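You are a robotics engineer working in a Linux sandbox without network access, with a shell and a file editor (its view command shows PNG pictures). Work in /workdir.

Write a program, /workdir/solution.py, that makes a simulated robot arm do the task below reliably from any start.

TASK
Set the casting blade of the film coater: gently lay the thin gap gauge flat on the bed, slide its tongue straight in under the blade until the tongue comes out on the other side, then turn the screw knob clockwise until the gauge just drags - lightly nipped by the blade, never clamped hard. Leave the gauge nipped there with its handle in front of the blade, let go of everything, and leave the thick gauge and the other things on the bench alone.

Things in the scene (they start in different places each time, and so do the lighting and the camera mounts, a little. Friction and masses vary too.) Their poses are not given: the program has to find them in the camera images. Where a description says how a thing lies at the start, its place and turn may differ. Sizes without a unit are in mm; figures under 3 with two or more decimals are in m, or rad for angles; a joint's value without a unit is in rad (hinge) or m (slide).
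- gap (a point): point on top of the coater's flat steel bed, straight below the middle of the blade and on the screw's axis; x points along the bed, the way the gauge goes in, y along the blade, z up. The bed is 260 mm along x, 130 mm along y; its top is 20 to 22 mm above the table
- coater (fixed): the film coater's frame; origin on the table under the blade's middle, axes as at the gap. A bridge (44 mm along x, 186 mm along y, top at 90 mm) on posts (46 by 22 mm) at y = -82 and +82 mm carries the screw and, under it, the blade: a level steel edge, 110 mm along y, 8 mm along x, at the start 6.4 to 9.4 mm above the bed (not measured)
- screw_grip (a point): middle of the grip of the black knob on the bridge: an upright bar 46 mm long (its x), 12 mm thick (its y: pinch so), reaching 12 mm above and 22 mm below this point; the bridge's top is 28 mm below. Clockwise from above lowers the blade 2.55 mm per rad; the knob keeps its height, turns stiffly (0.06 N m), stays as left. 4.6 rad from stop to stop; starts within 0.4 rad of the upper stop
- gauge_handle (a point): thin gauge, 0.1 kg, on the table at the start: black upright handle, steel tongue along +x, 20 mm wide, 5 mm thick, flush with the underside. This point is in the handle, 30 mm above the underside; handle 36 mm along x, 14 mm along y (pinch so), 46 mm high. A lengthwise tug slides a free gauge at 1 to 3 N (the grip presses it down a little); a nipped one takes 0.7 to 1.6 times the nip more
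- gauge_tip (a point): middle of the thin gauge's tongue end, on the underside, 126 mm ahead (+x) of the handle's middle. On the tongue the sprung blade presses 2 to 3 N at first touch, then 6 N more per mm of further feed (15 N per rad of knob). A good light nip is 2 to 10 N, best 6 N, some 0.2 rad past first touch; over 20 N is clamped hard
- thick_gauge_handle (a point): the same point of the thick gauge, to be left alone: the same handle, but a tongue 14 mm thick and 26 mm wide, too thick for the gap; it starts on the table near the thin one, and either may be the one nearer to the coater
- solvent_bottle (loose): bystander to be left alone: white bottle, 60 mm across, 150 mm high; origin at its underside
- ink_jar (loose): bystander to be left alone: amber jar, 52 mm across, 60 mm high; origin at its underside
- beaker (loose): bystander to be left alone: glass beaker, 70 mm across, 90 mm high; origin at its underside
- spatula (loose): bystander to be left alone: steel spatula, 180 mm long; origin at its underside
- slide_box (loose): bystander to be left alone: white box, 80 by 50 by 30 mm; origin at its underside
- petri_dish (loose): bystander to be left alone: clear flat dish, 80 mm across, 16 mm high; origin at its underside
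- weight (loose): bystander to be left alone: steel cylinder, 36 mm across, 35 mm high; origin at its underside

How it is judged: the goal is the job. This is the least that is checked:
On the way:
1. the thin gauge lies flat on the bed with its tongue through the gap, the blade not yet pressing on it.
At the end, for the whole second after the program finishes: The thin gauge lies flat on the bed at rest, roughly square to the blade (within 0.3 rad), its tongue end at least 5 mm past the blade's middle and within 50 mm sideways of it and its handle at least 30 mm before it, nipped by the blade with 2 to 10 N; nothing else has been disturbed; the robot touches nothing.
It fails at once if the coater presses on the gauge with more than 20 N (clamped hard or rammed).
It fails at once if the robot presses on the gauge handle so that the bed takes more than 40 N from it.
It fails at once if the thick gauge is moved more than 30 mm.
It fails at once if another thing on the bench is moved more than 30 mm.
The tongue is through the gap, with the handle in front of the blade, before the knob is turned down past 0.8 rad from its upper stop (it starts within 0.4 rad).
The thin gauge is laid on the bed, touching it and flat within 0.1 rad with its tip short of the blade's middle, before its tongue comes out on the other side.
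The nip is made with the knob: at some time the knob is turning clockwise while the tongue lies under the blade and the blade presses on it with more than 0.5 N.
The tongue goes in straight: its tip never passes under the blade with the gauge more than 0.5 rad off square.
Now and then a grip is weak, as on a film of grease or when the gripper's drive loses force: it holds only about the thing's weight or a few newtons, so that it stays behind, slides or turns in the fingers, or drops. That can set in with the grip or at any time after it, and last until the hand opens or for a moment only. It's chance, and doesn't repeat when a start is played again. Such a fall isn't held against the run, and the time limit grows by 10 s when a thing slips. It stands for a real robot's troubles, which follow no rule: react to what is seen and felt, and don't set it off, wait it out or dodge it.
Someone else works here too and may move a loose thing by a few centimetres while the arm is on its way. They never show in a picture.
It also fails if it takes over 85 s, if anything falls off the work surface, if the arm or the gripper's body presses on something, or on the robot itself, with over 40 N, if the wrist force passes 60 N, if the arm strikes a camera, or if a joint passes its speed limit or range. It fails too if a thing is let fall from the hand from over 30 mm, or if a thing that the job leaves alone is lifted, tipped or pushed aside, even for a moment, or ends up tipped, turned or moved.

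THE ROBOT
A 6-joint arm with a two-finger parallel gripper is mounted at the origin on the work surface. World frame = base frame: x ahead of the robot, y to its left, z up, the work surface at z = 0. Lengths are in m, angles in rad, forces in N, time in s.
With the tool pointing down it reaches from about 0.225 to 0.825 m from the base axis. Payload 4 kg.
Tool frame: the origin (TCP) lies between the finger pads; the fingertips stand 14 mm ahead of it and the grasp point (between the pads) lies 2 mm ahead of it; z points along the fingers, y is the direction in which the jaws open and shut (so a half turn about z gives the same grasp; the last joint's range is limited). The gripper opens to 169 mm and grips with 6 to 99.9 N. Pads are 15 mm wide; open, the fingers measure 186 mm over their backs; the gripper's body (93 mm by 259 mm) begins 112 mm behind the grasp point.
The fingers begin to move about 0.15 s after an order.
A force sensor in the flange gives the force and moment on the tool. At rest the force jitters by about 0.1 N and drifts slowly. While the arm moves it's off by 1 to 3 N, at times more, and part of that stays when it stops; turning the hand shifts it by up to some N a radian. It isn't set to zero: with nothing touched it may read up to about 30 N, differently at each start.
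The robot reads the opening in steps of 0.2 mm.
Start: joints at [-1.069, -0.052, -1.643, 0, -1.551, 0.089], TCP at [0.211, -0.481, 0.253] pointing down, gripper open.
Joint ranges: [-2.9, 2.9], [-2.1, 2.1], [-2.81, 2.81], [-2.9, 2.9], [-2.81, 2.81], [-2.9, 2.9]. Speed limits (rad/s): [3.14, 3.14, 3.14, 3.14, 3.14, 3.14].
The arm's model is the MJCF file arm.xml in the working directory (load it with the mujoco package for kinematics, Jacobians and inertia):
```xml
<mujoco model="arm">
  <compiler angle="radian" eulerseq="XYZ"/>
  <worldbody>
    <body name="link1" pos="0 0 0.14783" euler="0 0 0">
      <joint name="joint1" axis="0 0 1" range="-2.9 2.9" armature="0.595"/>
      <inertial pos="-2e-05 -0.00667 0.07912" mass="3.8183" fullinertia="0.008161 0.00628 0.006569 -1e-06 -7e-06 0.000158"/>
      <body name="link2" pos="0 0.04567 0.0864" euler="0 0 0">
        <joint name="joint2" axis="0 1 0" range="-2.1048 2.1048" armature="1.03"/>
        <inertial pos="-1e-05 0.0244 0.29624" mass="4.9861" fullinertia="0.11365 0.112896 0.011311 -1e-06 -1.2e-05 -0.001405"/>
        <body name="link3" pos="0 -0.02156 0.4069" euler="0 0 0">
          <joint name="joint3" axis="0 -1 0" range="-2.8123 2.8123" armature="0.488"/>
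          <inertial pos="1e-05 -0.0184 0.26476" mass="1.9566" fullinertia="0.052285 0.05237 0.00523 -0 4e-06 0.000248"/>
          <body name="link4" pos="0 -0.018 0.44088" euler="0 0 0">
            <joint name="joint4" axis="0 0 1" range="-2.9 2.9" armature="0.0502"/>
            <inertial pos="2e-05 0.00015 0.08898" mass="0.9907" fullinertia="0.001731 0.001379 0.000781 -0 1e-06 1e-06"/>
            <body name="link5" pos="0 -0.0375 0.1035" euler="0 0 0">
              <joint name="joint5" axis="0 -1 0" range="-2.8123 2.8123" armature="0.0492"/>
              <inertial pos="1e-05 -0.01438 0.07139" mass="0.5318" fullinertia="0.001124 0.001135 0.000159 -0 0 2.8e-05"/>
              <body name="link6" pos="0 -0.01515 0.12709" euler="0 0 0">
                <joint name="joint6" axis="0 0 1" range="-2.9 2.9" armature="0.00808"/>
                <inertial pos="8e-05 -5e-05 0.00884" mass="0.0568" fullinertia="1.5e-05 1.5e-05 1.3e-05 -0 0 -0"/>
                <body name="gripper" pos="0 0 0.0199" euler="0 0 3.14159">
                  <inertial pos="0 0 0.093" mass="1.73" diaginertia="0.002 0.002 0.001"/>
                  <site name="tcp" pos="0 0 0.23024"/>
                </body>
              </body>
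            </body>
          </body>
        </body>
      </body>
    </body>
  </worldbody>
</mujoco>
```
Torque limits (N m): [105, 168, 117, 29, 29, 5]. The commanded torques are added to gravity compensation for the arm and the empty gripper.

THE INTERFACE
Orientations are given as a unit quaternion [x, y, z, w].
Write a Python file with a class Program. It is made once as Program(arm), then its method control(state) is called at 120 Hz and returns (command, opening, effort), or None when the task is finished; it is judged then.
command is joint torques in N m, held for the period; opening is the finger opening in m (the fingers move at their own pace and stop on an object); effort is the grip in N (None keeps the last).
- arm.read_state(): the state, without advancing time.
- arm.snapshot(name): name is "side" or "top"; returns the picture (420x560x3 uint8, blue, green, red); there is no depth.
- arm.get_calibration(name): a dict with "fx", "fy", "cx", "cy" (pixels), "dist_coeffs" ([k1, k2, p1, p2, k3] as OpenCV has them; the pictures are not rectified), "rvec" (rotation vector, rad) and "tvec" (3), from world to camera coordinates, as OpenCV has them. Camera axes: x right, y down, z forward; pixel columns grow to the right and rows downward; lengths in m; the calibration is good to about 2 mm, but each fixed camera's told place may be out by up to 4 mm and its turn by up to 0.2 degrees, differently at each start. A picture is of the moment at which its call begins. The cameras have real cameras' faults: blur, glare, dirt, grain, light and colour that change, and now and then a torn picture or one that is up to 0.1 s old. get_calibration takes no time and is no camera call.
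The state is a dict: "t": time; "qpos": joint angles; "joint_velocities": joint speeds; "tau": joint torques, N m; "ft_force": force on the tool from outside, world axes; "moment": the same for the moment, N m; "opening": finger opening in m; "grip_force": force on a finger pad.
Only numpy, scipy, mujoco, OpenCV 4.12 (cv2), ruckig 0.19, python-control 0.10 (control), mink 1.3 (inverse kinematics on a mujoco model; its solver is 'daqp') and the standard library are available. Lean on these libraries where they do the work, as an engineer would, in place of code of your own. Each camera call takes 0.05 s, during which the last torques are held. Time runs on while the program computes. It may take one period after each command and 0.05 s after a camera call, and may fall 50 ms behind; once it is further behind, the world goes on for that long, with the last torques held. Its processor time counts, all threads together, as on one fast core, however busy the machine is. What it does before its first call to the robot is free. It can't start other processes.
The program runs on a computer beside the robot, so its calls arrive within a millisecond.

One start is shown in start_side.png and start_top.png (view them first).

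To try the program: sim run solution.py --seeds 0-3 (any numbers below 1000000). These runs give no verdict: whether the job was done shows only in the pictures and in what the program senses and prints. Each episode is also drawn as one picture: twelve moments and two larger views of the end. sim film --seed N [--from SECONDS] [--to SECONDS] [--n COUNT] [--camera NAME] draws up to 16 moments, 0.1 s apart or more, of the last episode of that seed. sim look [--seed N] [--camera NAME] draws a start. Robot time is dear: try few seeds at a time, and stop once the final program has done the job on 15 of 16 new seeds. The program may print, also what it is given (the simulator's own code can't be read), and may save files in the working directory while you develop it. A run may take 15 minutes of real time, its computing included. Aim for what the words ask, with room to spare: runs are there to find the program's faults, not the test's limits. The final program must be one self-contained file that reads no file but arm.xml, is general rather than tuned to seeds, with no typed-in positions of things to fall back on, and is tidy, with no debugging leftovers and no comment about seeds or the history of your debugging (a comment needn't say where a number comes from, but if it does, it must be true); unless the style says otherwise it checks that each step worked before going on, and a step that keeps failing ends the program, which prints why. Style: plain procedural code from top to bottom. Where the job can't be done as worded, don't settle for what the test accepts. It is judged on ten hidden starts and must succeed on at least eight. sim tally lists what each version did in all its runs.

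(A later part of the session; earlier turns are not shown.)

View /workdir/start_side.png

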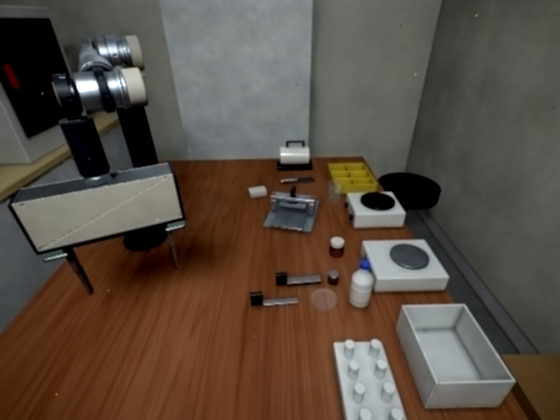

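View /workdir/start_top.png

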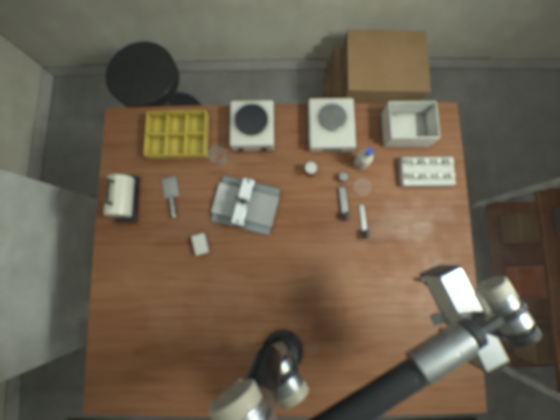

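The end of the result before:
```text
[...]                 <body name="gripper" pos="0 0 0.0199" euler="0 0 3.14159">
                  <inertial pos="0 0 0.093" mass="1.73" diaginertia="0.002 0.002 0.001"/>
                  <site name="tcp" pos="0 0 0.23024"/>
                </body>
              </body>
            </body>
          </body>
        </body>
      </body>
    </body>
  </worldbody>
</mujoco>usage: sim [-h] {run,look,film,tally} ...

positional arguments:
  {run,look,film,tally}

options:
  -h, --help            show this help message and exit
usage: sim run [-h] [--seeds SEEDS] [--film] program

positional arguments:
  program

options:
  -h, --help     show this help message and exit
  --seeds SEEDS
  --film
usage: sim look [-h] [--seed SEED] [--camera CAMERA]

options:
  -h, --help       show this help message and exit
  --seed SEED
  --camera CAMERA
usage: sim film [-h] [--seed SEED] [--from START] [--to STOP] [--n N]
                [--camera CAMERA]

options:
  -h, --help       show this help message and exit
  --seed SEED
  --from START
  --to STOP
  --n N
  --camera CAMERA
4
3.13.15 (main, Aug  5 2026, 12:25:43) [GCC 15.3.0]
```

```bash
cd /workdir; mkdir -p data; cat > grab.py <<'E'
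import numpy as np, pickle, os, time
class Program:
    def __init__(s, arm):
        s.arm=arm; s.q0=np.array(arm.read_state()['qpos']); s.n=0; s.d={'top':[],'side':[]}
    def control(s, st):
        s.n+=1
        if s.n==1: print(st)
        if s.n%3==0 and s.n<=36:
            c=['top','side'][(s.n//3)%2]
            s.d[c].append(s.arm.snapshot(c))
        if s.n>37:
            s.d['cal']={c:s.arm.get_calibration(c) for c in ('top','side')}
            print(s.d['cal'])
            k=len(os.listdir('data'))
            pickle.dump(s.d,open(f'data/s{k:03d}_{int(abs(s.d["cal"]["top"]["tvec"][0])*1e6)}.pkl','wb'))
            return None
        return np.zeros(6),0.169,None
E
time sim run grab.py --seeds 0-1; ls data pics; sim tally
```

```text
seed 0: ran (2.21 s)
  peaks (forces smoothed over 0.04 s; joint_speed as a share of its limit): {'wrist_N': 0.94, 'joint_speed': 0.01}
  printed:
    {'t': 0.0, 'qpos': array([-1.06966946, -0.04999477, -1.64532475,  0.00353723, -1.54950712,
            0.08860319]), 'joint_velocities': array([ 1.41415980e-03, -8.18156178e-04, -2.85302836e-03, -1.18418687e-03,
           -2.35231332e-03, -9.43787506e-05]), 'tau': array([ 6.50485923e-03, -2.05362613e+01,  2.21513853e+01, -1.33621625e+00,
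           -1.57964092e-02,  3.21672370e-03]), 'ft_force': array([  4.56670817,   8.48646751, -14.19628573]), 'moment': array([ 0.26908585, -0.01973202,  0.07542532]), 'grip_force': 0.0, 'opening': 0.169116}
    {'top': {'fx': 292.0, 'fy': 292.0, 'cx': 283.0, 'cy': 215.0, 'dist_coeffs': array([-0.0309,  0.    ,  0.    ,  0.    ,  0.    ]), 'rvec': array([ 2.12648683, -2.1386795 ,  0.1865337 ]), 'tvec': array([-0.02095729,  0.54657827,  1.14226882])}, 'side': {'fx': 305.9816666666667, 'fy': 305.795, 'cx': 280.67833333333334, 'cy': 213.79333333333335, 'dist_coeffs': array([0., 0., 0., 0., 0.]), 'rvec': array([ 2.11775633, -0.0026667 ,  0.01480059]), 'tvec': array([-0.54283522,  0.0676496 ,  1.20101952])}}
seed 1: ran (2.21 s)
  peaks (forces smoothed over 0.04 s; joint_speed as a share of its limit): {'wrist_N': 0.94, 'joint_speed': 0.01}
  printed:
    {'t': 0.0, 'qpos': array([-1.06964415, -0.04997158, -1.64536004,  0.00351205, -1.54949997,
            0.08867013]), 'joint_velocities': array([-0.00053099,  0.00055304, -0.00243816, -0.00013057,  0.00306043,
            0.00235995]), 'tau': array([ 8.23601953e-03, -2.05467296e+01,  2.21553364e+01, -1.33503070e+00,
           -6.97480157e-03,  7.45759297e-03]), 'ft_force': array([ 1.1834498 , -8.29769476, -3.66629736]), 'moment': array([0.02377704, 0.0054506 , 0.00510215]), 'grip_force': 0.0, 'opening': 0.169116}
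    {'top': {'fx': 292.0, 'fy': 292.0, 'cx': 283.0, 'cy': 215.0, 'dist_coeffs': array([-0.0309,  0.    ,  0.    ,  0.    ,  0.    ]), 'rvec': array([ 2.10559271, -2.14910017,  0.19129227]), 'tvec': array([-0.0021433 ,  0.54347419,  1.16403684])}, 'side': {'fx': 305.9816666666667, 'fy': 305.795, 'cx': 280.67833333333334, 'cy': 213.79333333333335, 'dist_coeffs': array([0., 0., 0., 0., 0.]), 'rvec': array([ 2.13084721, -0.04048305, -0.0095092 ]), 'tvec': array([-0.53600395,  0.09206505,  1.1986891 ])}}
seed 0 drawn, picture: /workdir/pics/film_2_0.png
seed 1 drawn, picture: /workdir/pics/film_2_1.png
2 run
data:
s000_20957.pkl
s001_2143.pkl

pics:
film_2_0.png
film_2_1.png
version 1, grab.py: 2 runs, on seeds 0-1; peak wrist force 1 N, highest fall 0 mm, largest shift of a thing to be left alone 0 mm
The program as it stands hasn't run.

real	0m20.206s
user	0m0.055s
sys	0m0.016s
```

```bash
cd /workdir; sim run grab.py --seeds 2-11 | grep -v "^  " | tail -3; sim look --seed 2; sim look --seed 3 --camera top; ls pics data
cat > view.py <<'E'
import pickle,glob,cv2,numpy as np
def load(i): return pickle.load(open(sorted(glob.glob('data/s*.pkl'))[i],'rb'))
def proj(c,P):
    K=np.array([[c['fx'],0,c['cx']],[0,c['fy'],c['cy']],[0,0,1]])
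    return cv2.projectPoints(np.asarray(P,float).reshape(-1,3),c['rvec'],c['tvec'],K,c['dist_coeffs'])[0].reshape(-1,2)
if __name__=='__main__':
  for cam,box in (('top',(130,120,430,290)),('side',(170,150,410,350))):
    T=[]
    for i in range(12):
        d=load(i); im=np.median(d[cam],0).astype(np.uint8)
        c=d['cal'][cam]; R=cv2.Rodrigues(c['rvec'])[0]; print(cam,-R.T@c['tvec'])
        T.append(cv2.resize(im[box[1]:box[3],box[0]:box[2]],None,fx=2.2,fy=2.2,interpolation=cv2.INTER_CUBIC))
    cv2.imwrite(f'm_{cam}.png',np.vstack([np.hstack(T[i:i+3]) for i in range(0,12,3)]))
E
python view.py
```

View /workdir/m_top.png

View /workdir/m_side.png

View /workdir/pics/film_2_0.png

```text
seed 10 drawn, picture: /workdir/pics/film_12_10.png
seed 11 drawn, picture: /workdir/pics/film_12_11.png
10 run
picture: /workdir/pics/look_1.png
picture: /workdir/pics/look_2.png
data:
s000_20957.pkl
s001_2143.pkl
s002_8712.pkl
s003_7993.pkl
s004_14475.pkl
s005_32882.pkl
s006_29391.pkl
s007_3212.pkl
s008_47026.pkl
s009_12928.pkl
s010_39845.pkl
s011_2469.pkl

pics:
film_12_10.png
film_12_11.png
film_12_2.png
film_12_3.png
film_12_4.png
film_12_5.png
film_12_6.png
film_12_7.png
film_12_8.png
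film_12_9.png
film_2_0.png
film_2_1.png
look_1.png
look_2.png
top [ 0.34278882 -0.02063111  1.21903045]
top [ 0.32686748 -0.01113221  1.24233018]
top [ 0.32900546 -0.02316917  1.24427443]
top [ 0.3506949  -0.00982453  1.246085  ]
top [3.37598615e-01 7.64982143e-04 1.23237363e+00]
top [0.33638097 0.00629876 1.24697476]
top [ 0.36535726 -0.02568575  1.23328212]
top [ 0.33581763 -0.01197264  1.24538395]
top [ 3.57189417e-01 -1.07104737e-03  1.23702796e+00]
top [ 0.32646558 -0.01893037  1.22457147]
top [ 0.36344502 -0.01681923  1.2504123 ]
top [ 0.33477017 -0.01826294  1.25141352]
side [ 0.52846874 -0.99481907  0.68756834]
side [ 0.52762128 -0.97994338  0.70282183]
side [ 0.54300877 -1.00752376  0.7170921 ]
side [ 0.50805983 -0.97288197  0.68732052]
side [ 0.51104874 -0.98230023  0.70569745]
side [ 0.52412197 -0.97810075  0.72466899]
side [ 0.52947734 -0.99464803  0.69950983]
side [ 0.54195383 -0.97892994  0.71090324]
side [ 0.54252079 -0.9913601   0.72562907]
side [ 0.51124466 -0.99957707  0.70607314]
side [ 0.54349559 -0.97622328  0.72383406]
side [ 0.53450438 -0.99671132  0.7279421 ]
```

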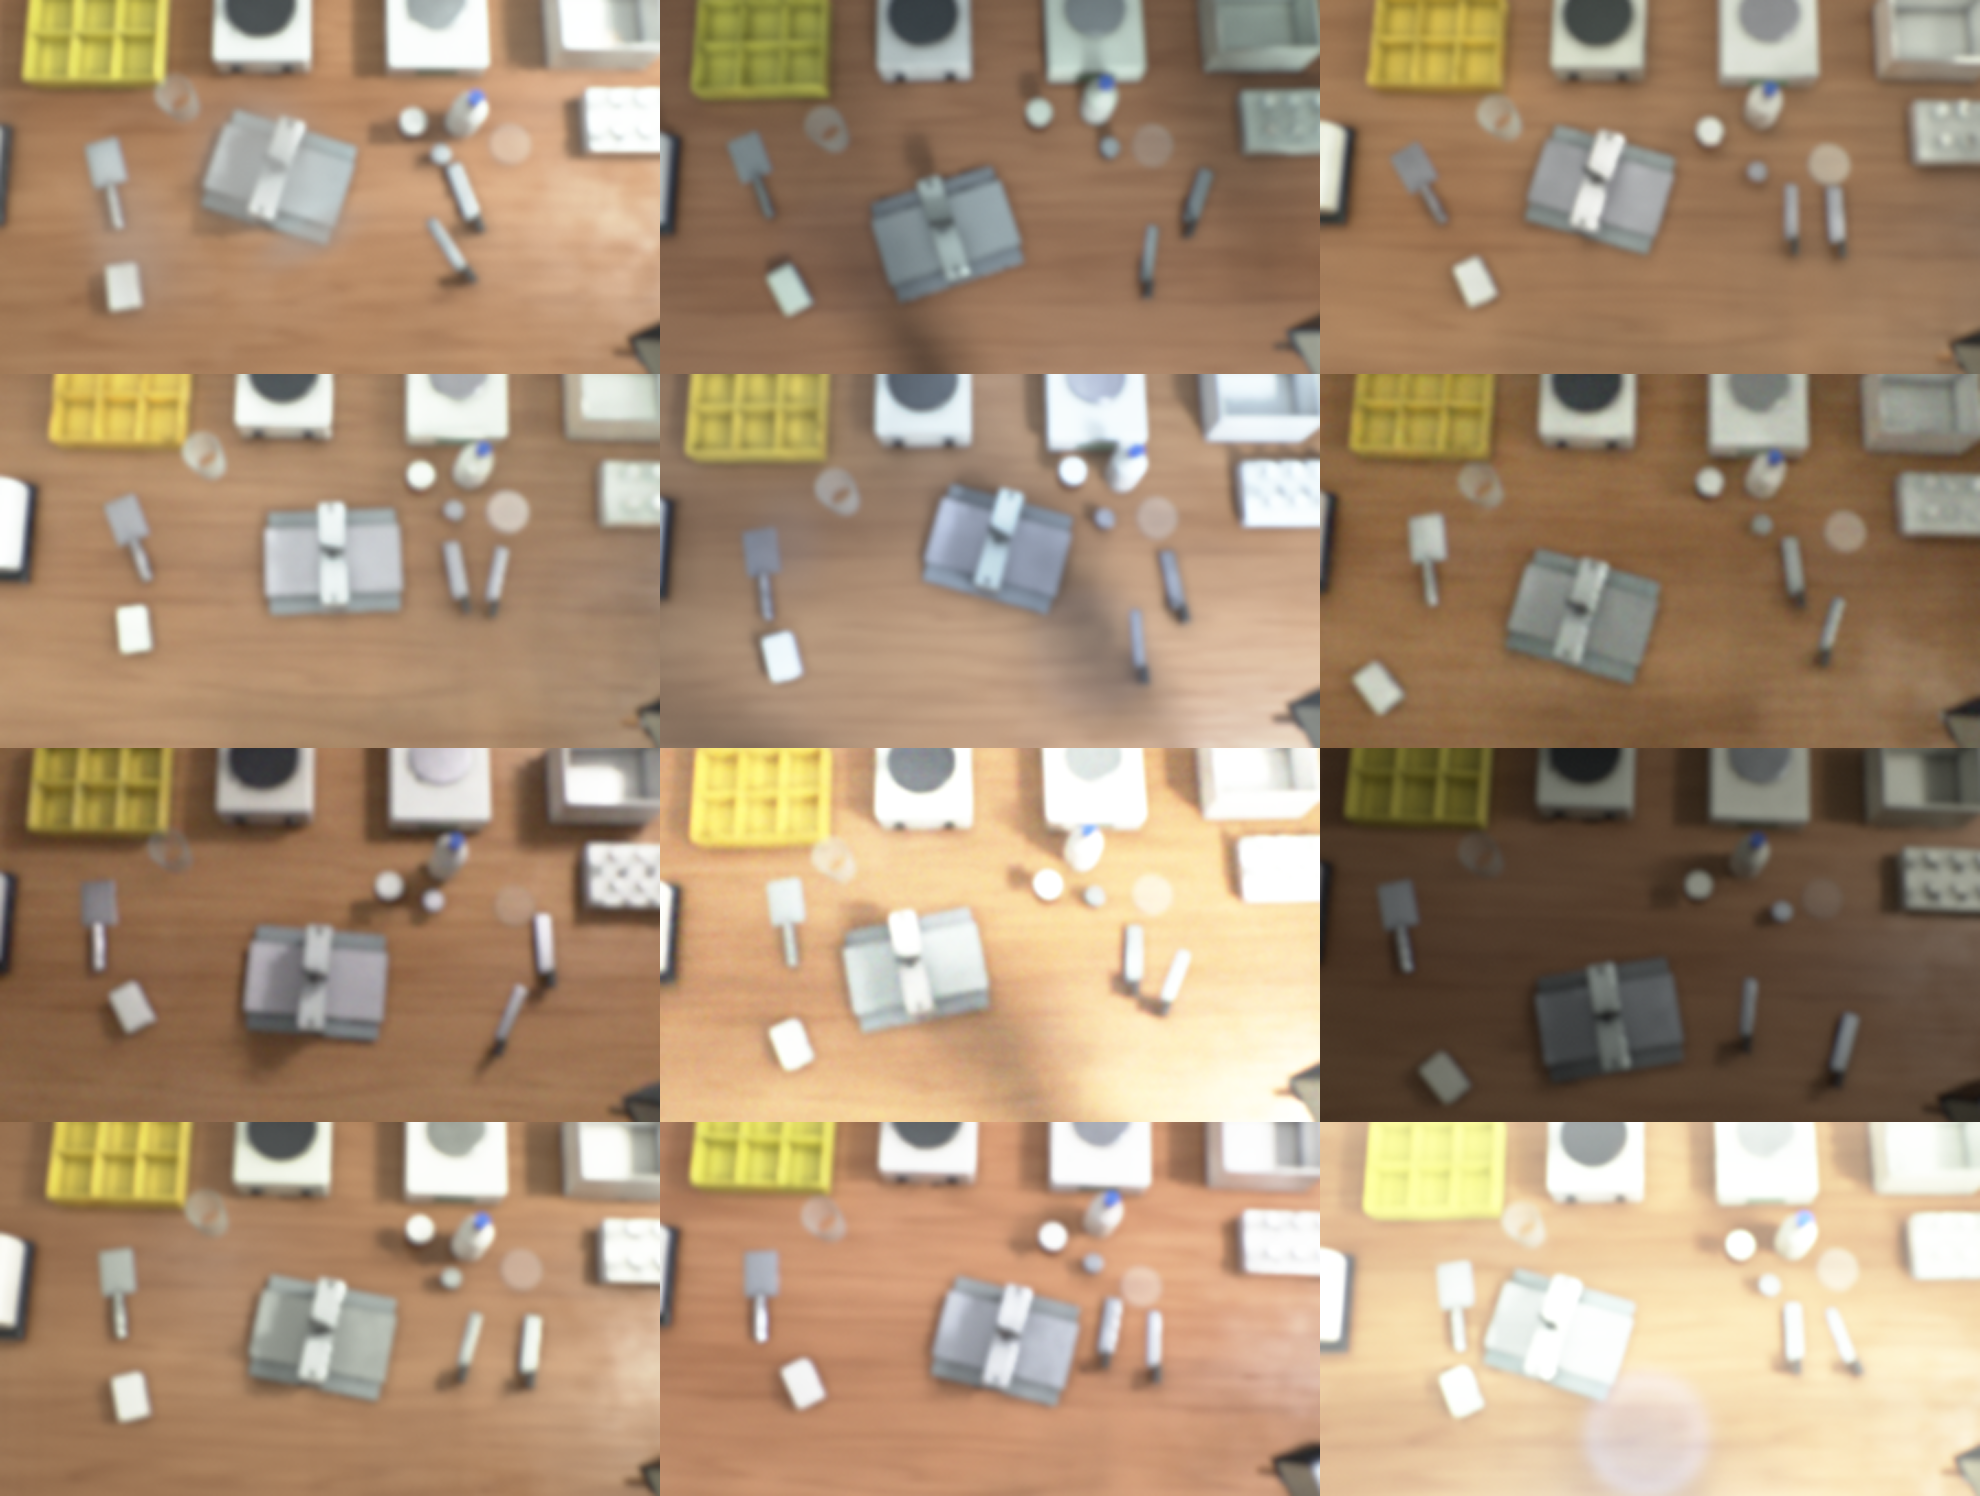

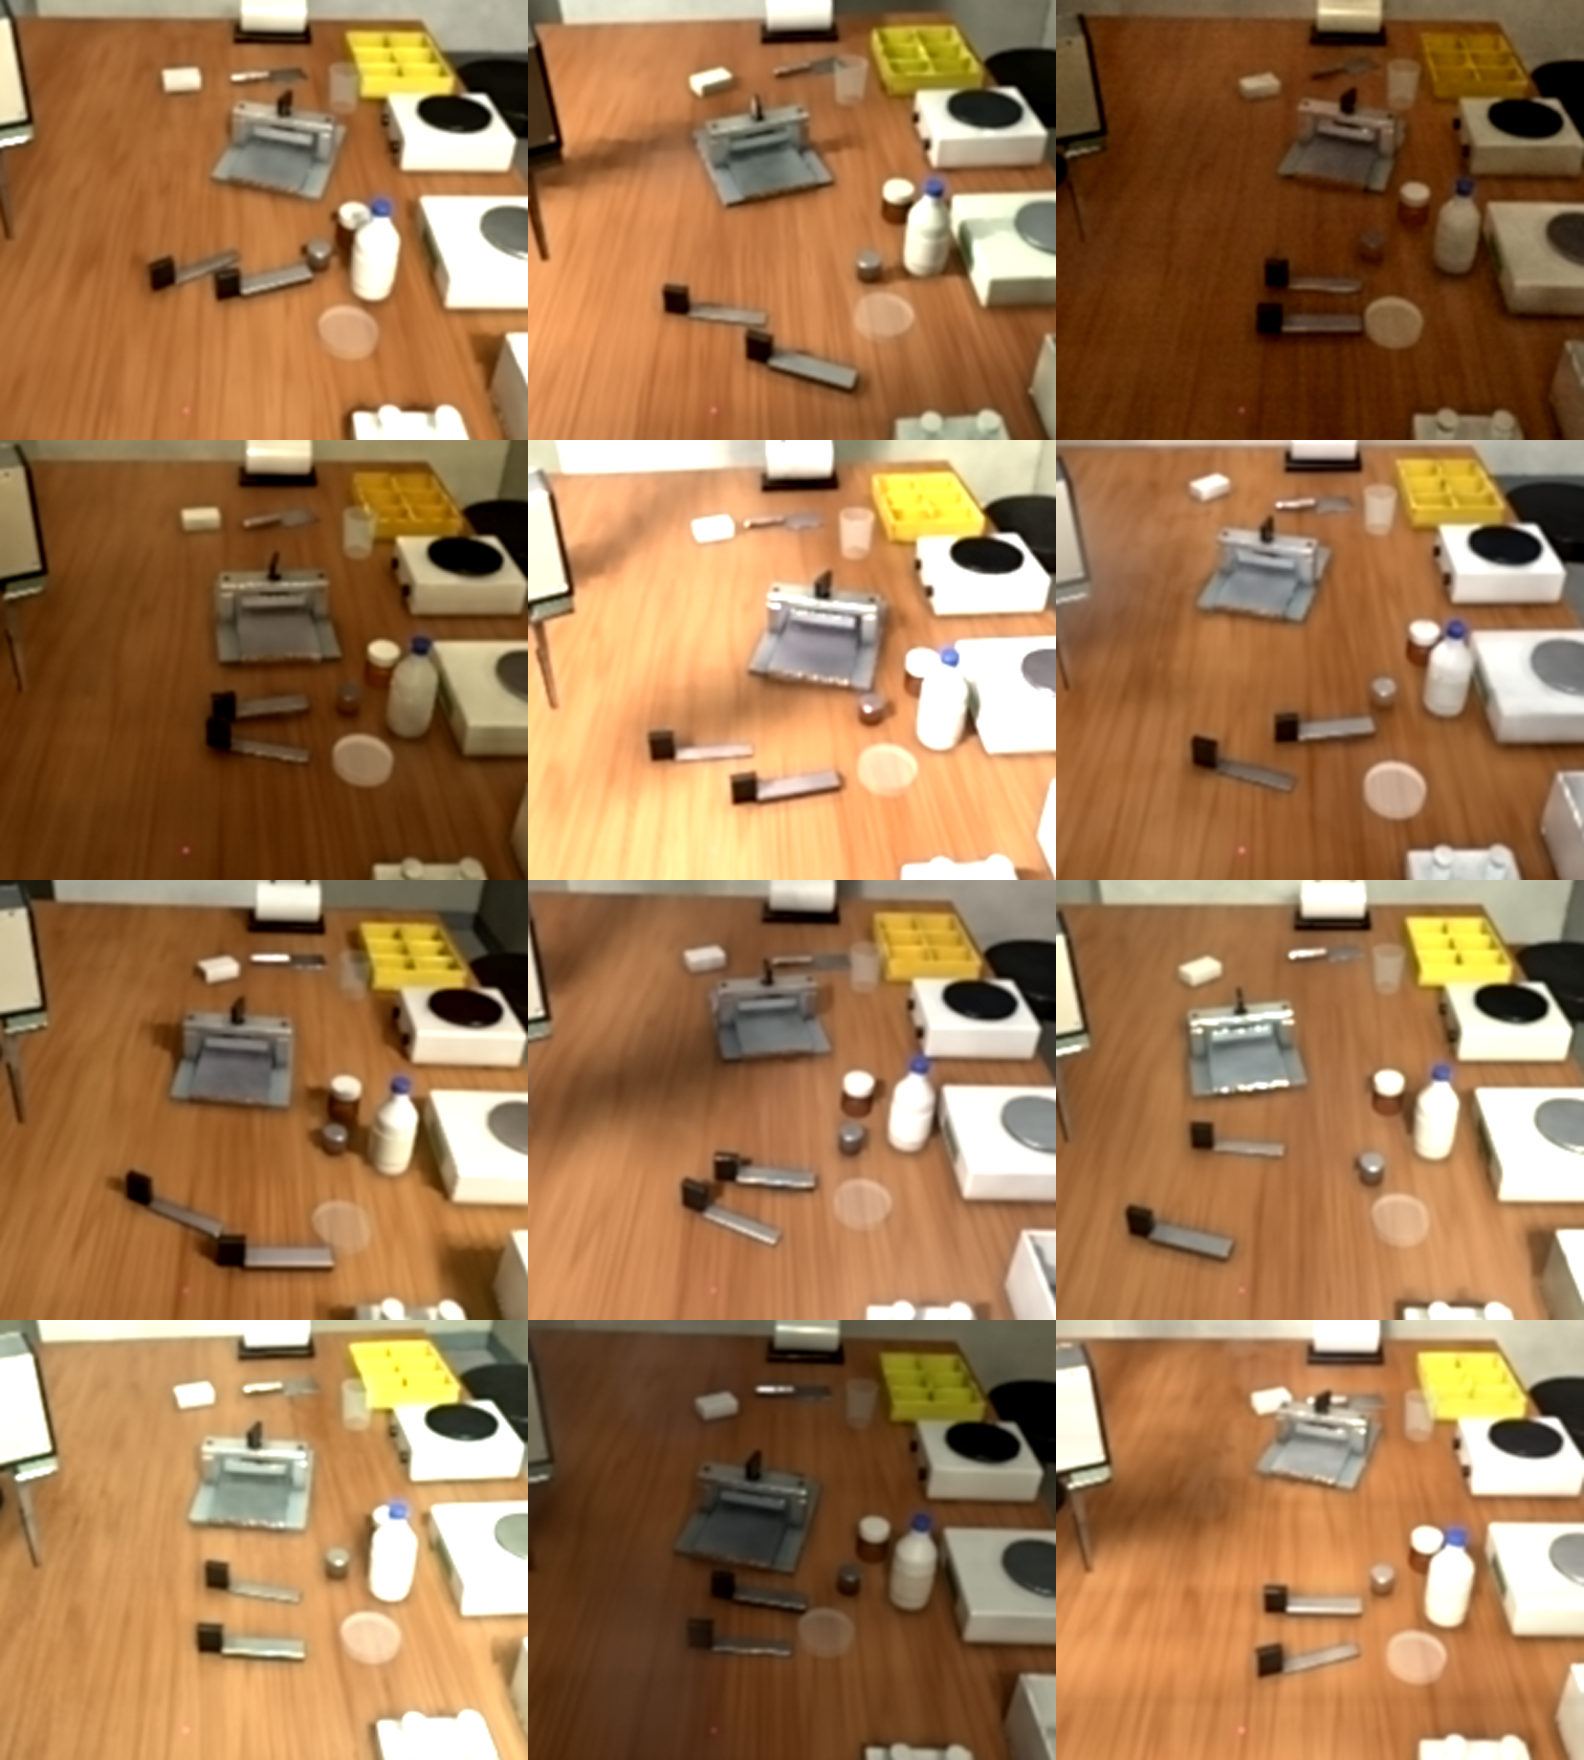

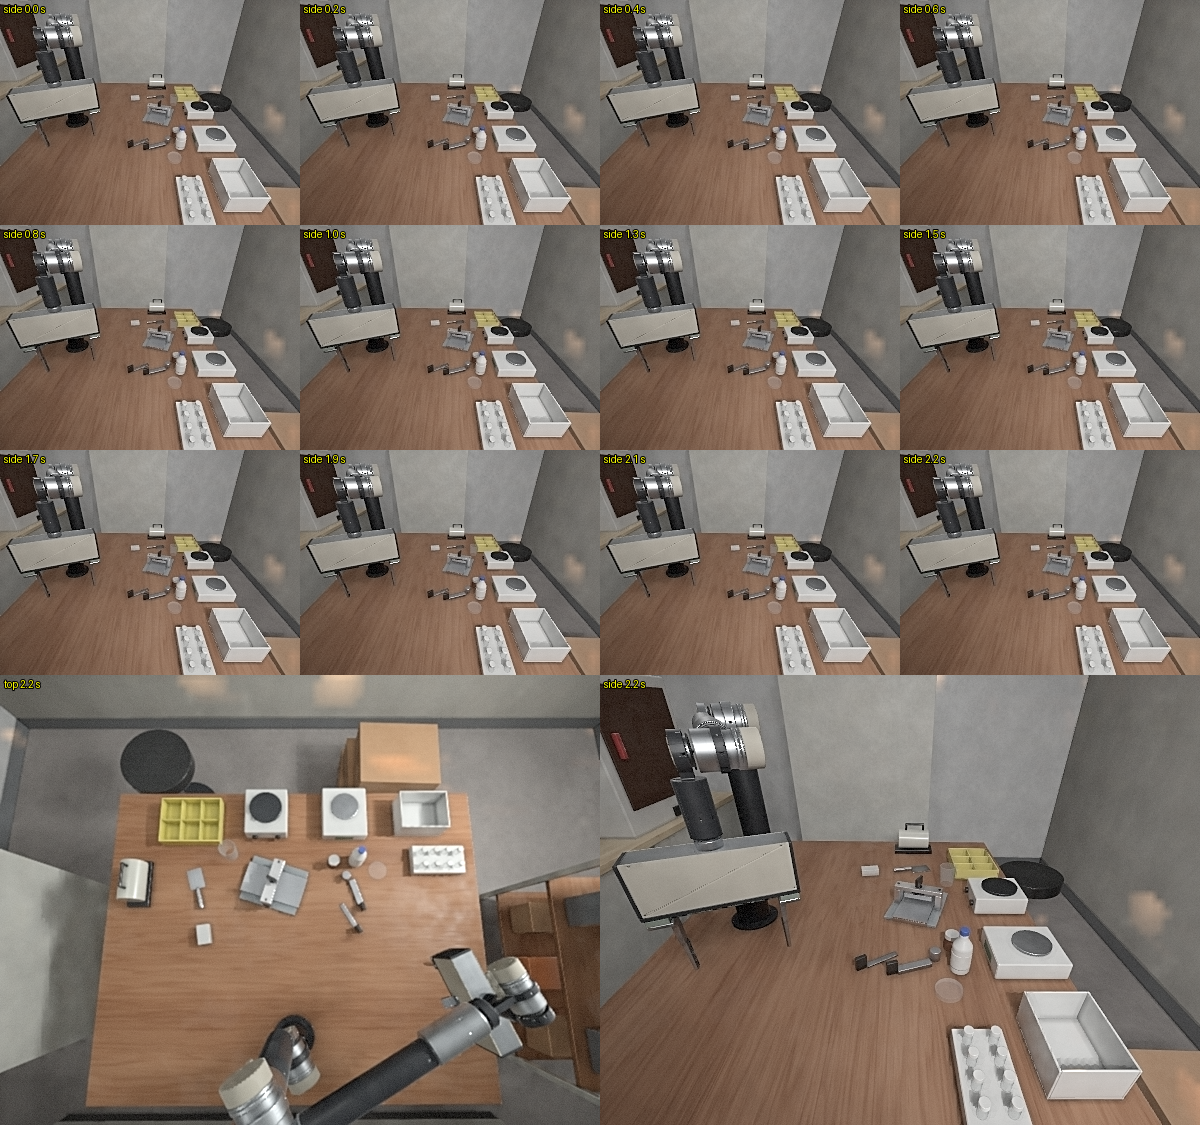

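```bash
cd /workdir; cat > z.py <<'E'
from view import *
def rect(im,c,z,x0,x1,y0,y1,res):
    xs=np.arange(x1,x0,-res); ys=np.arange(y1,y0,-res)
    X,Y=np.meshgrid(xs,ys,indexing='ij')
    uv=proj(c,np.stack([X,Y,X*0+z],-1)).reshape(*X.shape,2).astype(np.float32)
    return cv2.remap(im,uv,None,cv2.INTER_CUBIC)
if __name__=='__main__':
  T=[]
  for i in (0,5,9):
    d=load(i); s=np.mean(d['side'],0).astype(np.uint8); t=np.mean(d['top'],0).astype(np.uint8)
    T.append(np.hstack([cv2.resize(s[180:320,230:330],None,fx=6,fy=6,interpolation=cv2.INTER_CUBIC)[:840,:600],rect(t,d['cal']['top'],0.0,0.3,0.72,-0.38,0.32,0.0005)]))
  cv2.imwrite('z.png',np.vstack(T[:2]))
  d=load(0); print([np.round(i.mean((0,1)),1) for i in d['top']],[np.round(i.mean((0,1)),1) for i in d['side']])
  cv2.imwrite('z2.png',np.vstack([np.hstack([cv2.resize(i[140:260,200:400],None,fx=3,fy=3,interpolation=cv2.INTER_NEAREST) for i in d['top'][:3]]),np.hstack([cv2.resize(i[180:300,200:400],None,fx=3,fy=3,interpolation=cv2.INTER_NEAREST) for i in d['side'][:3]])]))
E
python z.py
```

View /workdir/z.png

View /workdir/z2.png

View /workdir/pics/look_1.png

```text
[array([111.8, 129.8, 145.1]), array([115. , 133.5, 149.1]), array([111. , 128.9, 144. ]), array([113. , 131.2, 146.6]), array([111.8, 129.8, 145.1]), array([111.1, 129.1, 144.3])] [array([100. , 131.2, 155.2]), array([100. , 131.2, 155.2]), array([ 96.8, 127.5, 151.1]), array([100. , 131.2, 155.2]), array([ 62.7,  87.9, 106.5]), array([ 79.8, 107.9, 129. ])]
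```

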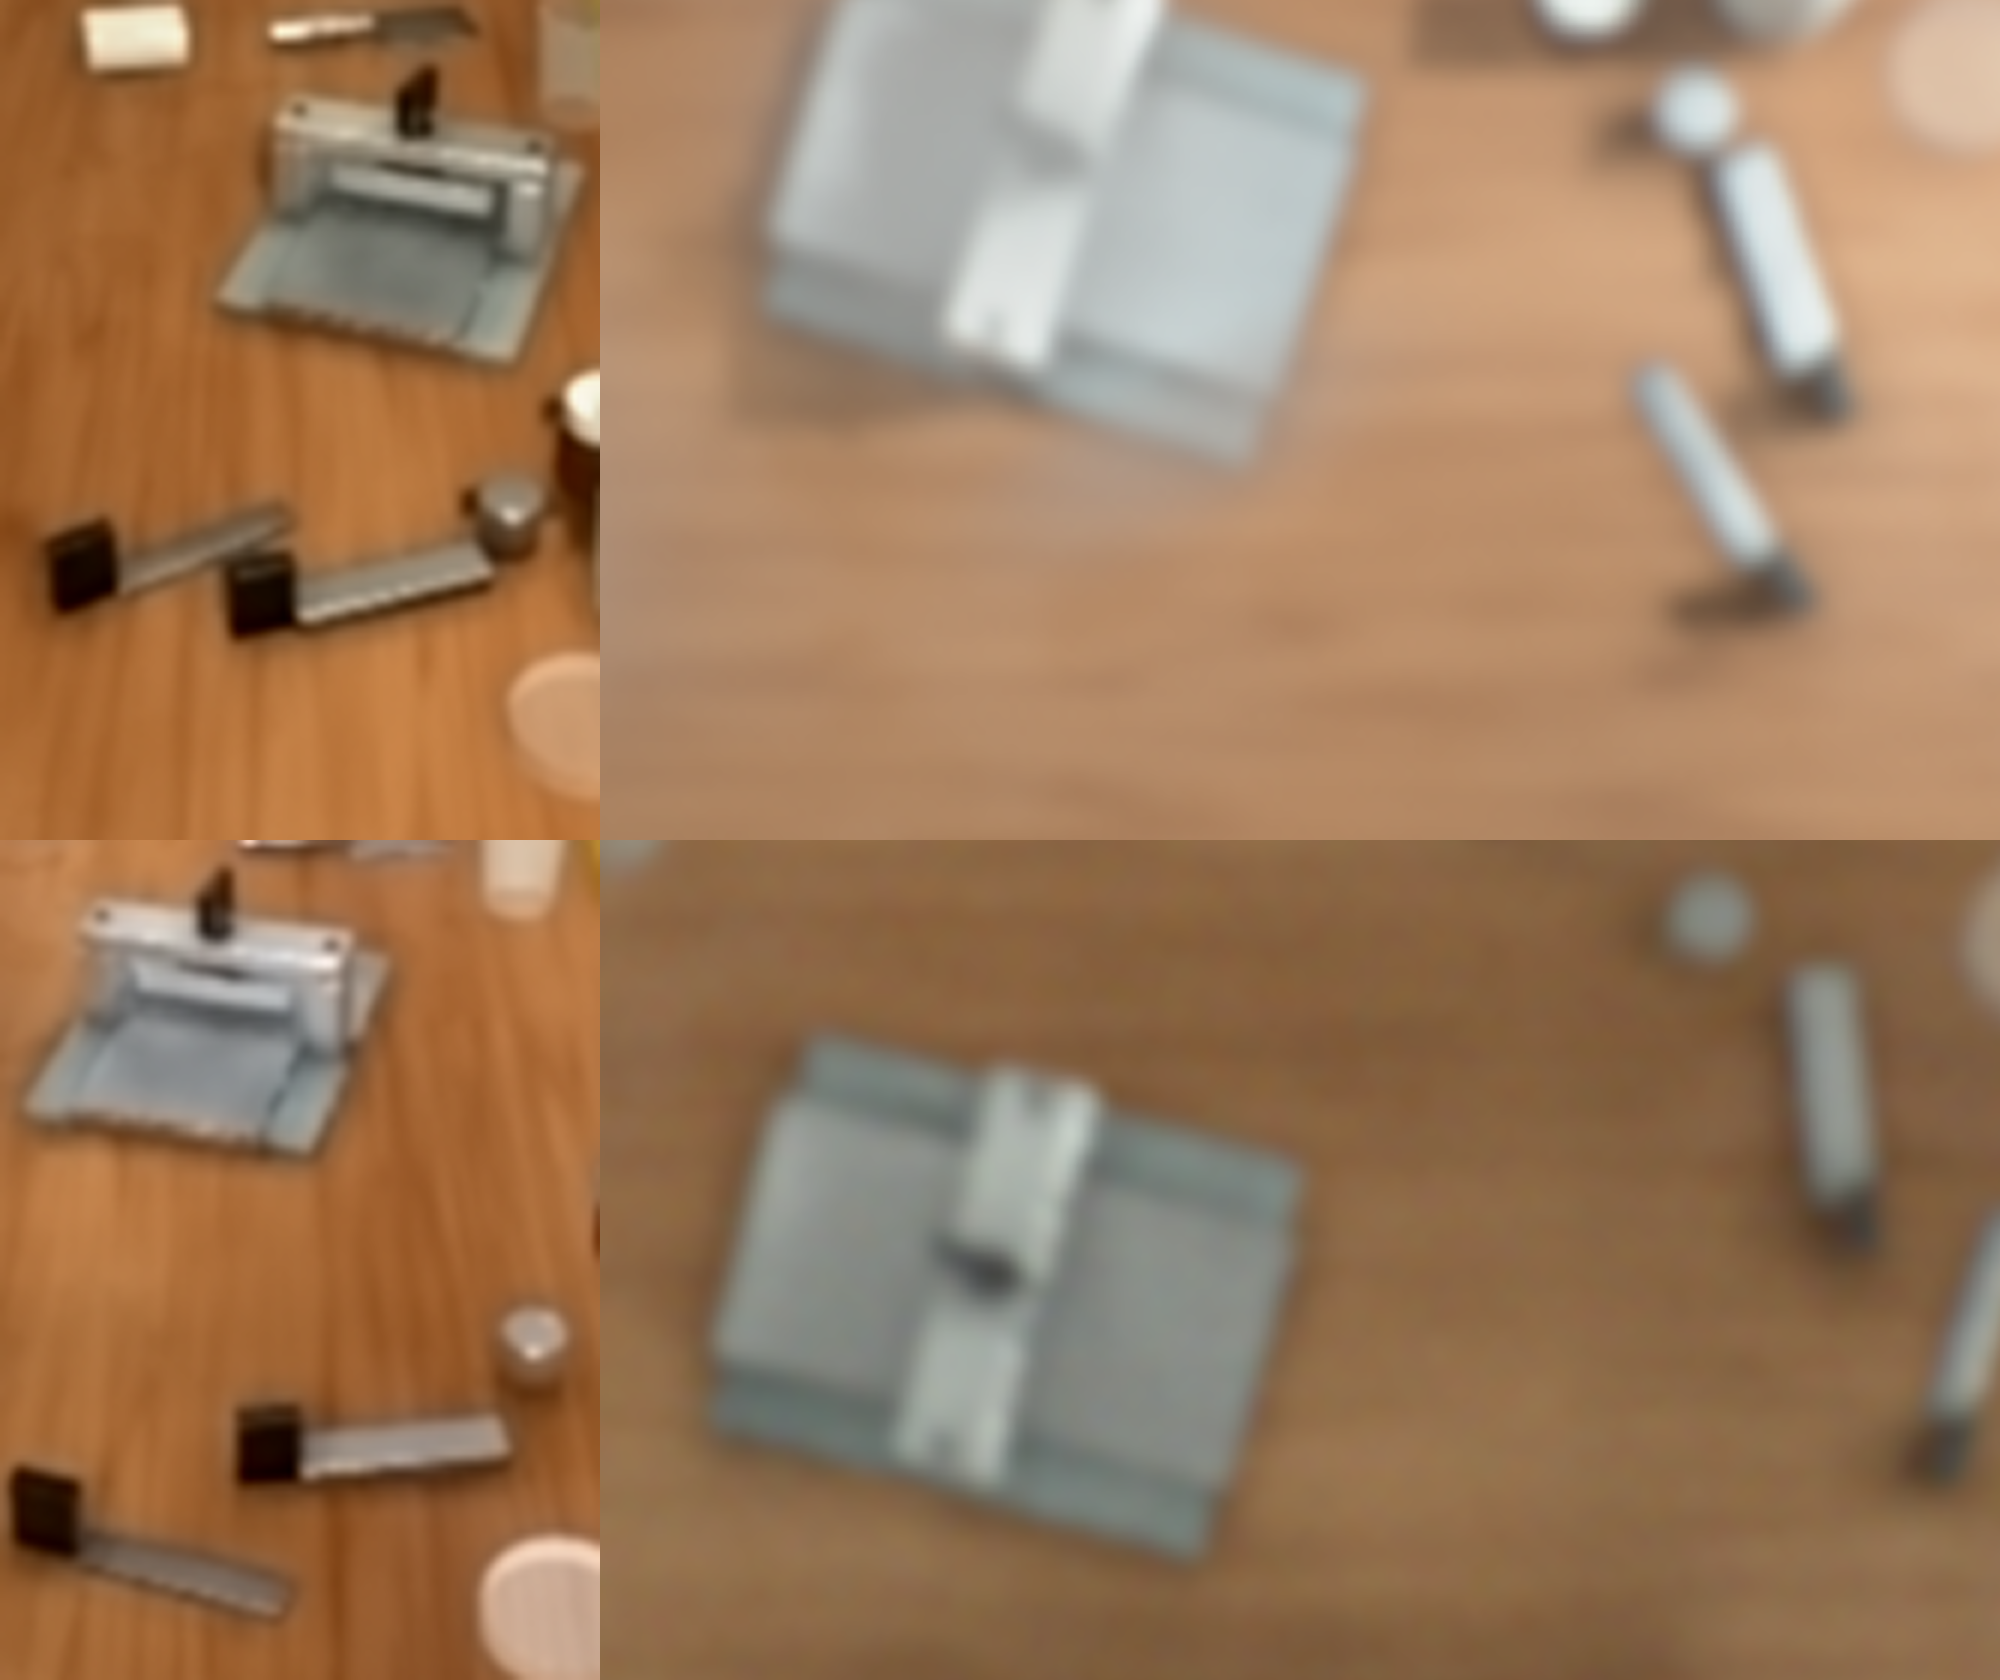

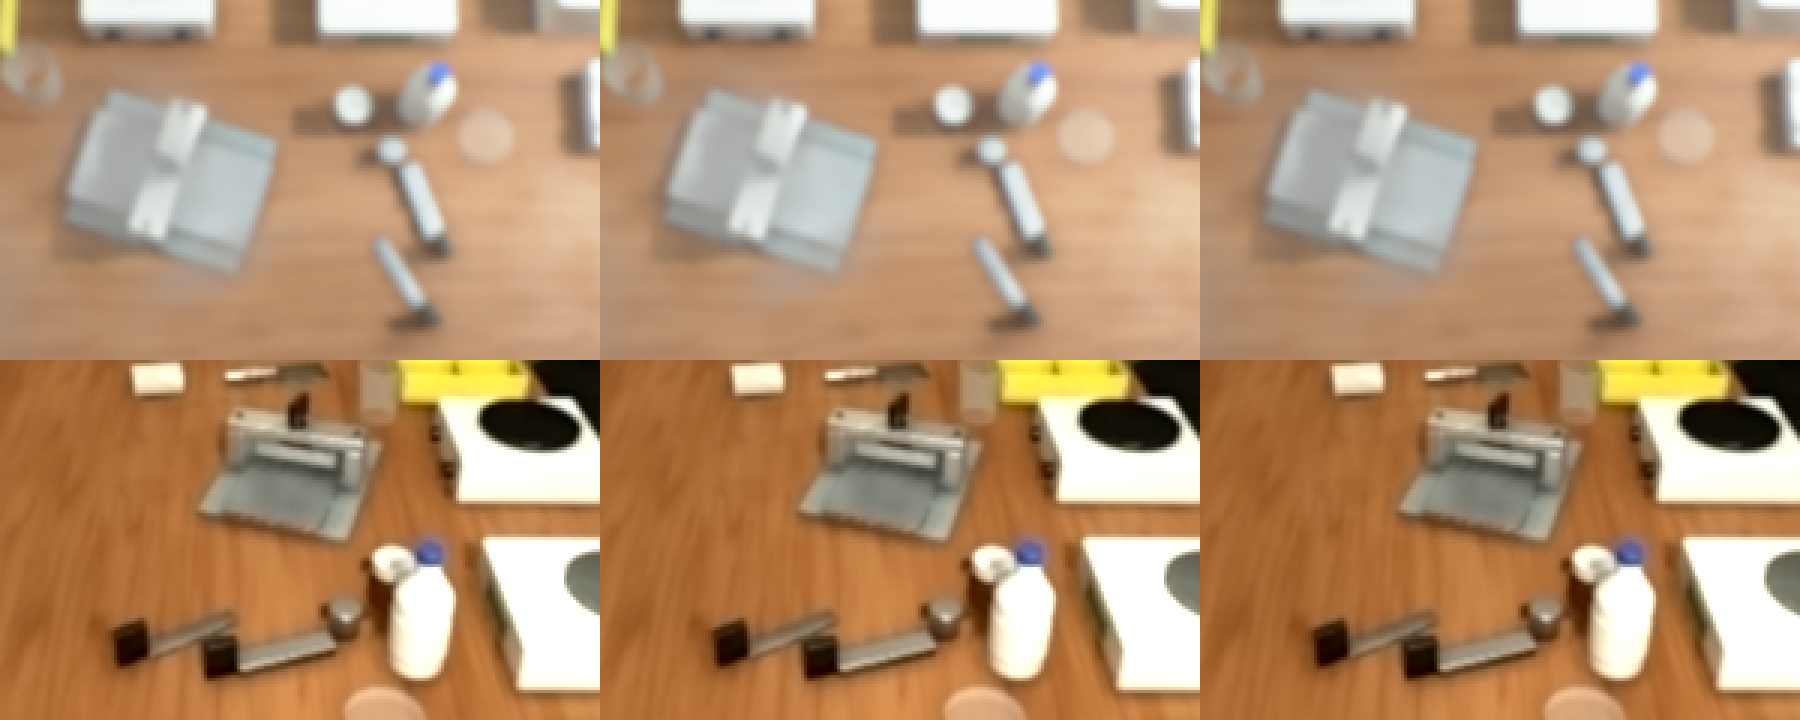

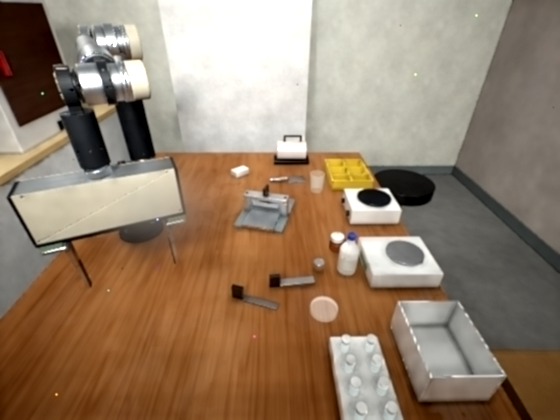

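```bash
cd /workdir; cat > vis.py <<'E'
import cv2, numpy as np
from scipy.optimize import least_squares
cv2.setNumThreads(1)

def rot_z(a):
    c, s = np.cos(a), np.sin(a)
    return np.array([[c, -s, 0], [s, c, 0], [0, 0, 1.0]])

def box(x0, x1, y0, y1, z0, z1):
    return np.array([[x, y, z] for x in (x0, x1) for y in (y0, y1) for z in (z0, z1)]) / 1000
FACES = np.array([[0,1,3,2],[4,6,7,5],[0,4,5,1],[2,3,7,6],[0,2,6,4],[1,5,7,3]])

def camera(cal):
    R = cv2.Rodrigues(np.asarray(cal['rvec'], float))[0]
    return dict(cal, R=R, eye=-R.T @ cal['tvec'])

def project(cam, pts):
    p = pts @ cam['R'].T + cam['tvec']
    xy = p[..., :2] / p[..., 2:]
    r2 = (xy**2).sum(-1, keepdims=True)
    k1,k2,_,_,k3 = cam['dist_coeffs']
    return xy*(1+r2*(k1+r2*(k2+r2*k3)))*[cam['fx'],cam['fy']]+[cam['cx'],cam['cy']]

def merge(frames):
    f = np.array(frames, np.float32)
    m = f[:, ::4, ::4].mean((1,2), keepdims=True)
    return np.median(f*(np.median(m,0)/m), 0)

def layers(cam, boxes, px, blur):
    """px: (3,n) homogeneous"""
    out = []
    for b in boxes:
        q = project(cam, b)[FACES]
        e = np.roll(q, -1, 1) - q
        area = (q[...,0]*e[...,1]-q[...,1]*e[...,0]).sum(1)
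        keep = area < -0.5
        q, e = q[keep], e[keep]
        n = np.stack([e[...,1], -e[...,0]], -1) / np.linalg.norm(e, axis=-1, keepdims=True)
        L = np.concatenate([n, -(n*q).sum(-1, keepdims=True)], -1) * (0.85/blur)
        t = np.tanh(L.reshape(-1,3).astype(np.float32) @ px).reshape(-1,4,px.shape[1])
        m = np.maximum(t[:,0]+t[:,2],0)*np.maximum(t[:,1]+t[:,3],0)/4
        clear = np.maximum(1-m.sum(0),0)
        out = [o*clear for o in out] + [m]
    return np.concatenate(out)

def window(cam, img, boxes, margin):
    uv = project(cam, np.concatenate(boxes))
    mask = np.zeros(img.shape[:2], np.uint8)
    for b in boxes:
        hull = cv2.convexHull(np.round(project(cam,b)).astype(np.int32))
        cv2.fillConvexPoly(mask, hull, 1); cv2.polylines(mask,[hull],True,1,2*margin)
    v,u = np.nonzero(mask)
    return np.array([u,v,np.ones_like(u)],np.float32), img[v,u]

def explain(cam, boxes, px, col, blur):
    m = layers(cam, boxes, px, blur)
    bg = np.maximum(1-m.sum(0),0)
    A = np.vstack([m, bg, bg*(px[0]-px[0].mean())/30, bg*(px[1]-px[1].mean())/30])
    c = np.linalg.solve((A@A.T).astype(float)+1e-2*np.eye(len(A)), A@col).astype(np.float32)
    return col - A.T@c, c

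def place(boxes, x, y, yaw, z=0):
    return [b @ rot_z(yaw).T + [x,y,z] for b in boxes]

def features(img):
    l = np.log(img+12)
    return np.dstack([l.mean(2), 2.5*(l[...,2]-l[...,0])])

def plan_view(cam, img, z, X, Y):
    uv = project(cam, np.dstack([X,Y,np.full_like(X,z)])).astype(np.float32)
    return cv2.remap(img, uv, None, cv2.INTER_LINEAR, borderMode=cv2.BORDER_REPLICATE)
E
cat > t1.py <<'E'
from vis import *; from view import load
import time
X,Y=np.meshgrid(np.arange(0.2,0.82,0.004),np.arange(-0.6,0.6,0.004),indexing='ij')
T=[]
for i in range(12):
    d=load(i); row=[]
    for n in('top','side'):
        cam=camera(d['cal'][n]); im=merge(d[n][:3])
        F=plan_view(cam,features(im),0.01 if n=='top' else 0.023,X,Y)
        ch=F[...,1]; w=np.median(ch)
        g=1-ch/w
        l=F[...,0]-np.median(F[...,0])
        row+=[np.clip(g*200+30,0,255),np.clip(l*100+160,0,255)]
    T.append(np.hstack([r[::-1,::-1] for r in row]))
cv2.imwrite('z.png',np.vstack(T).astype(np.uint8))
E
python t1.py
```

View /workdir/z.png

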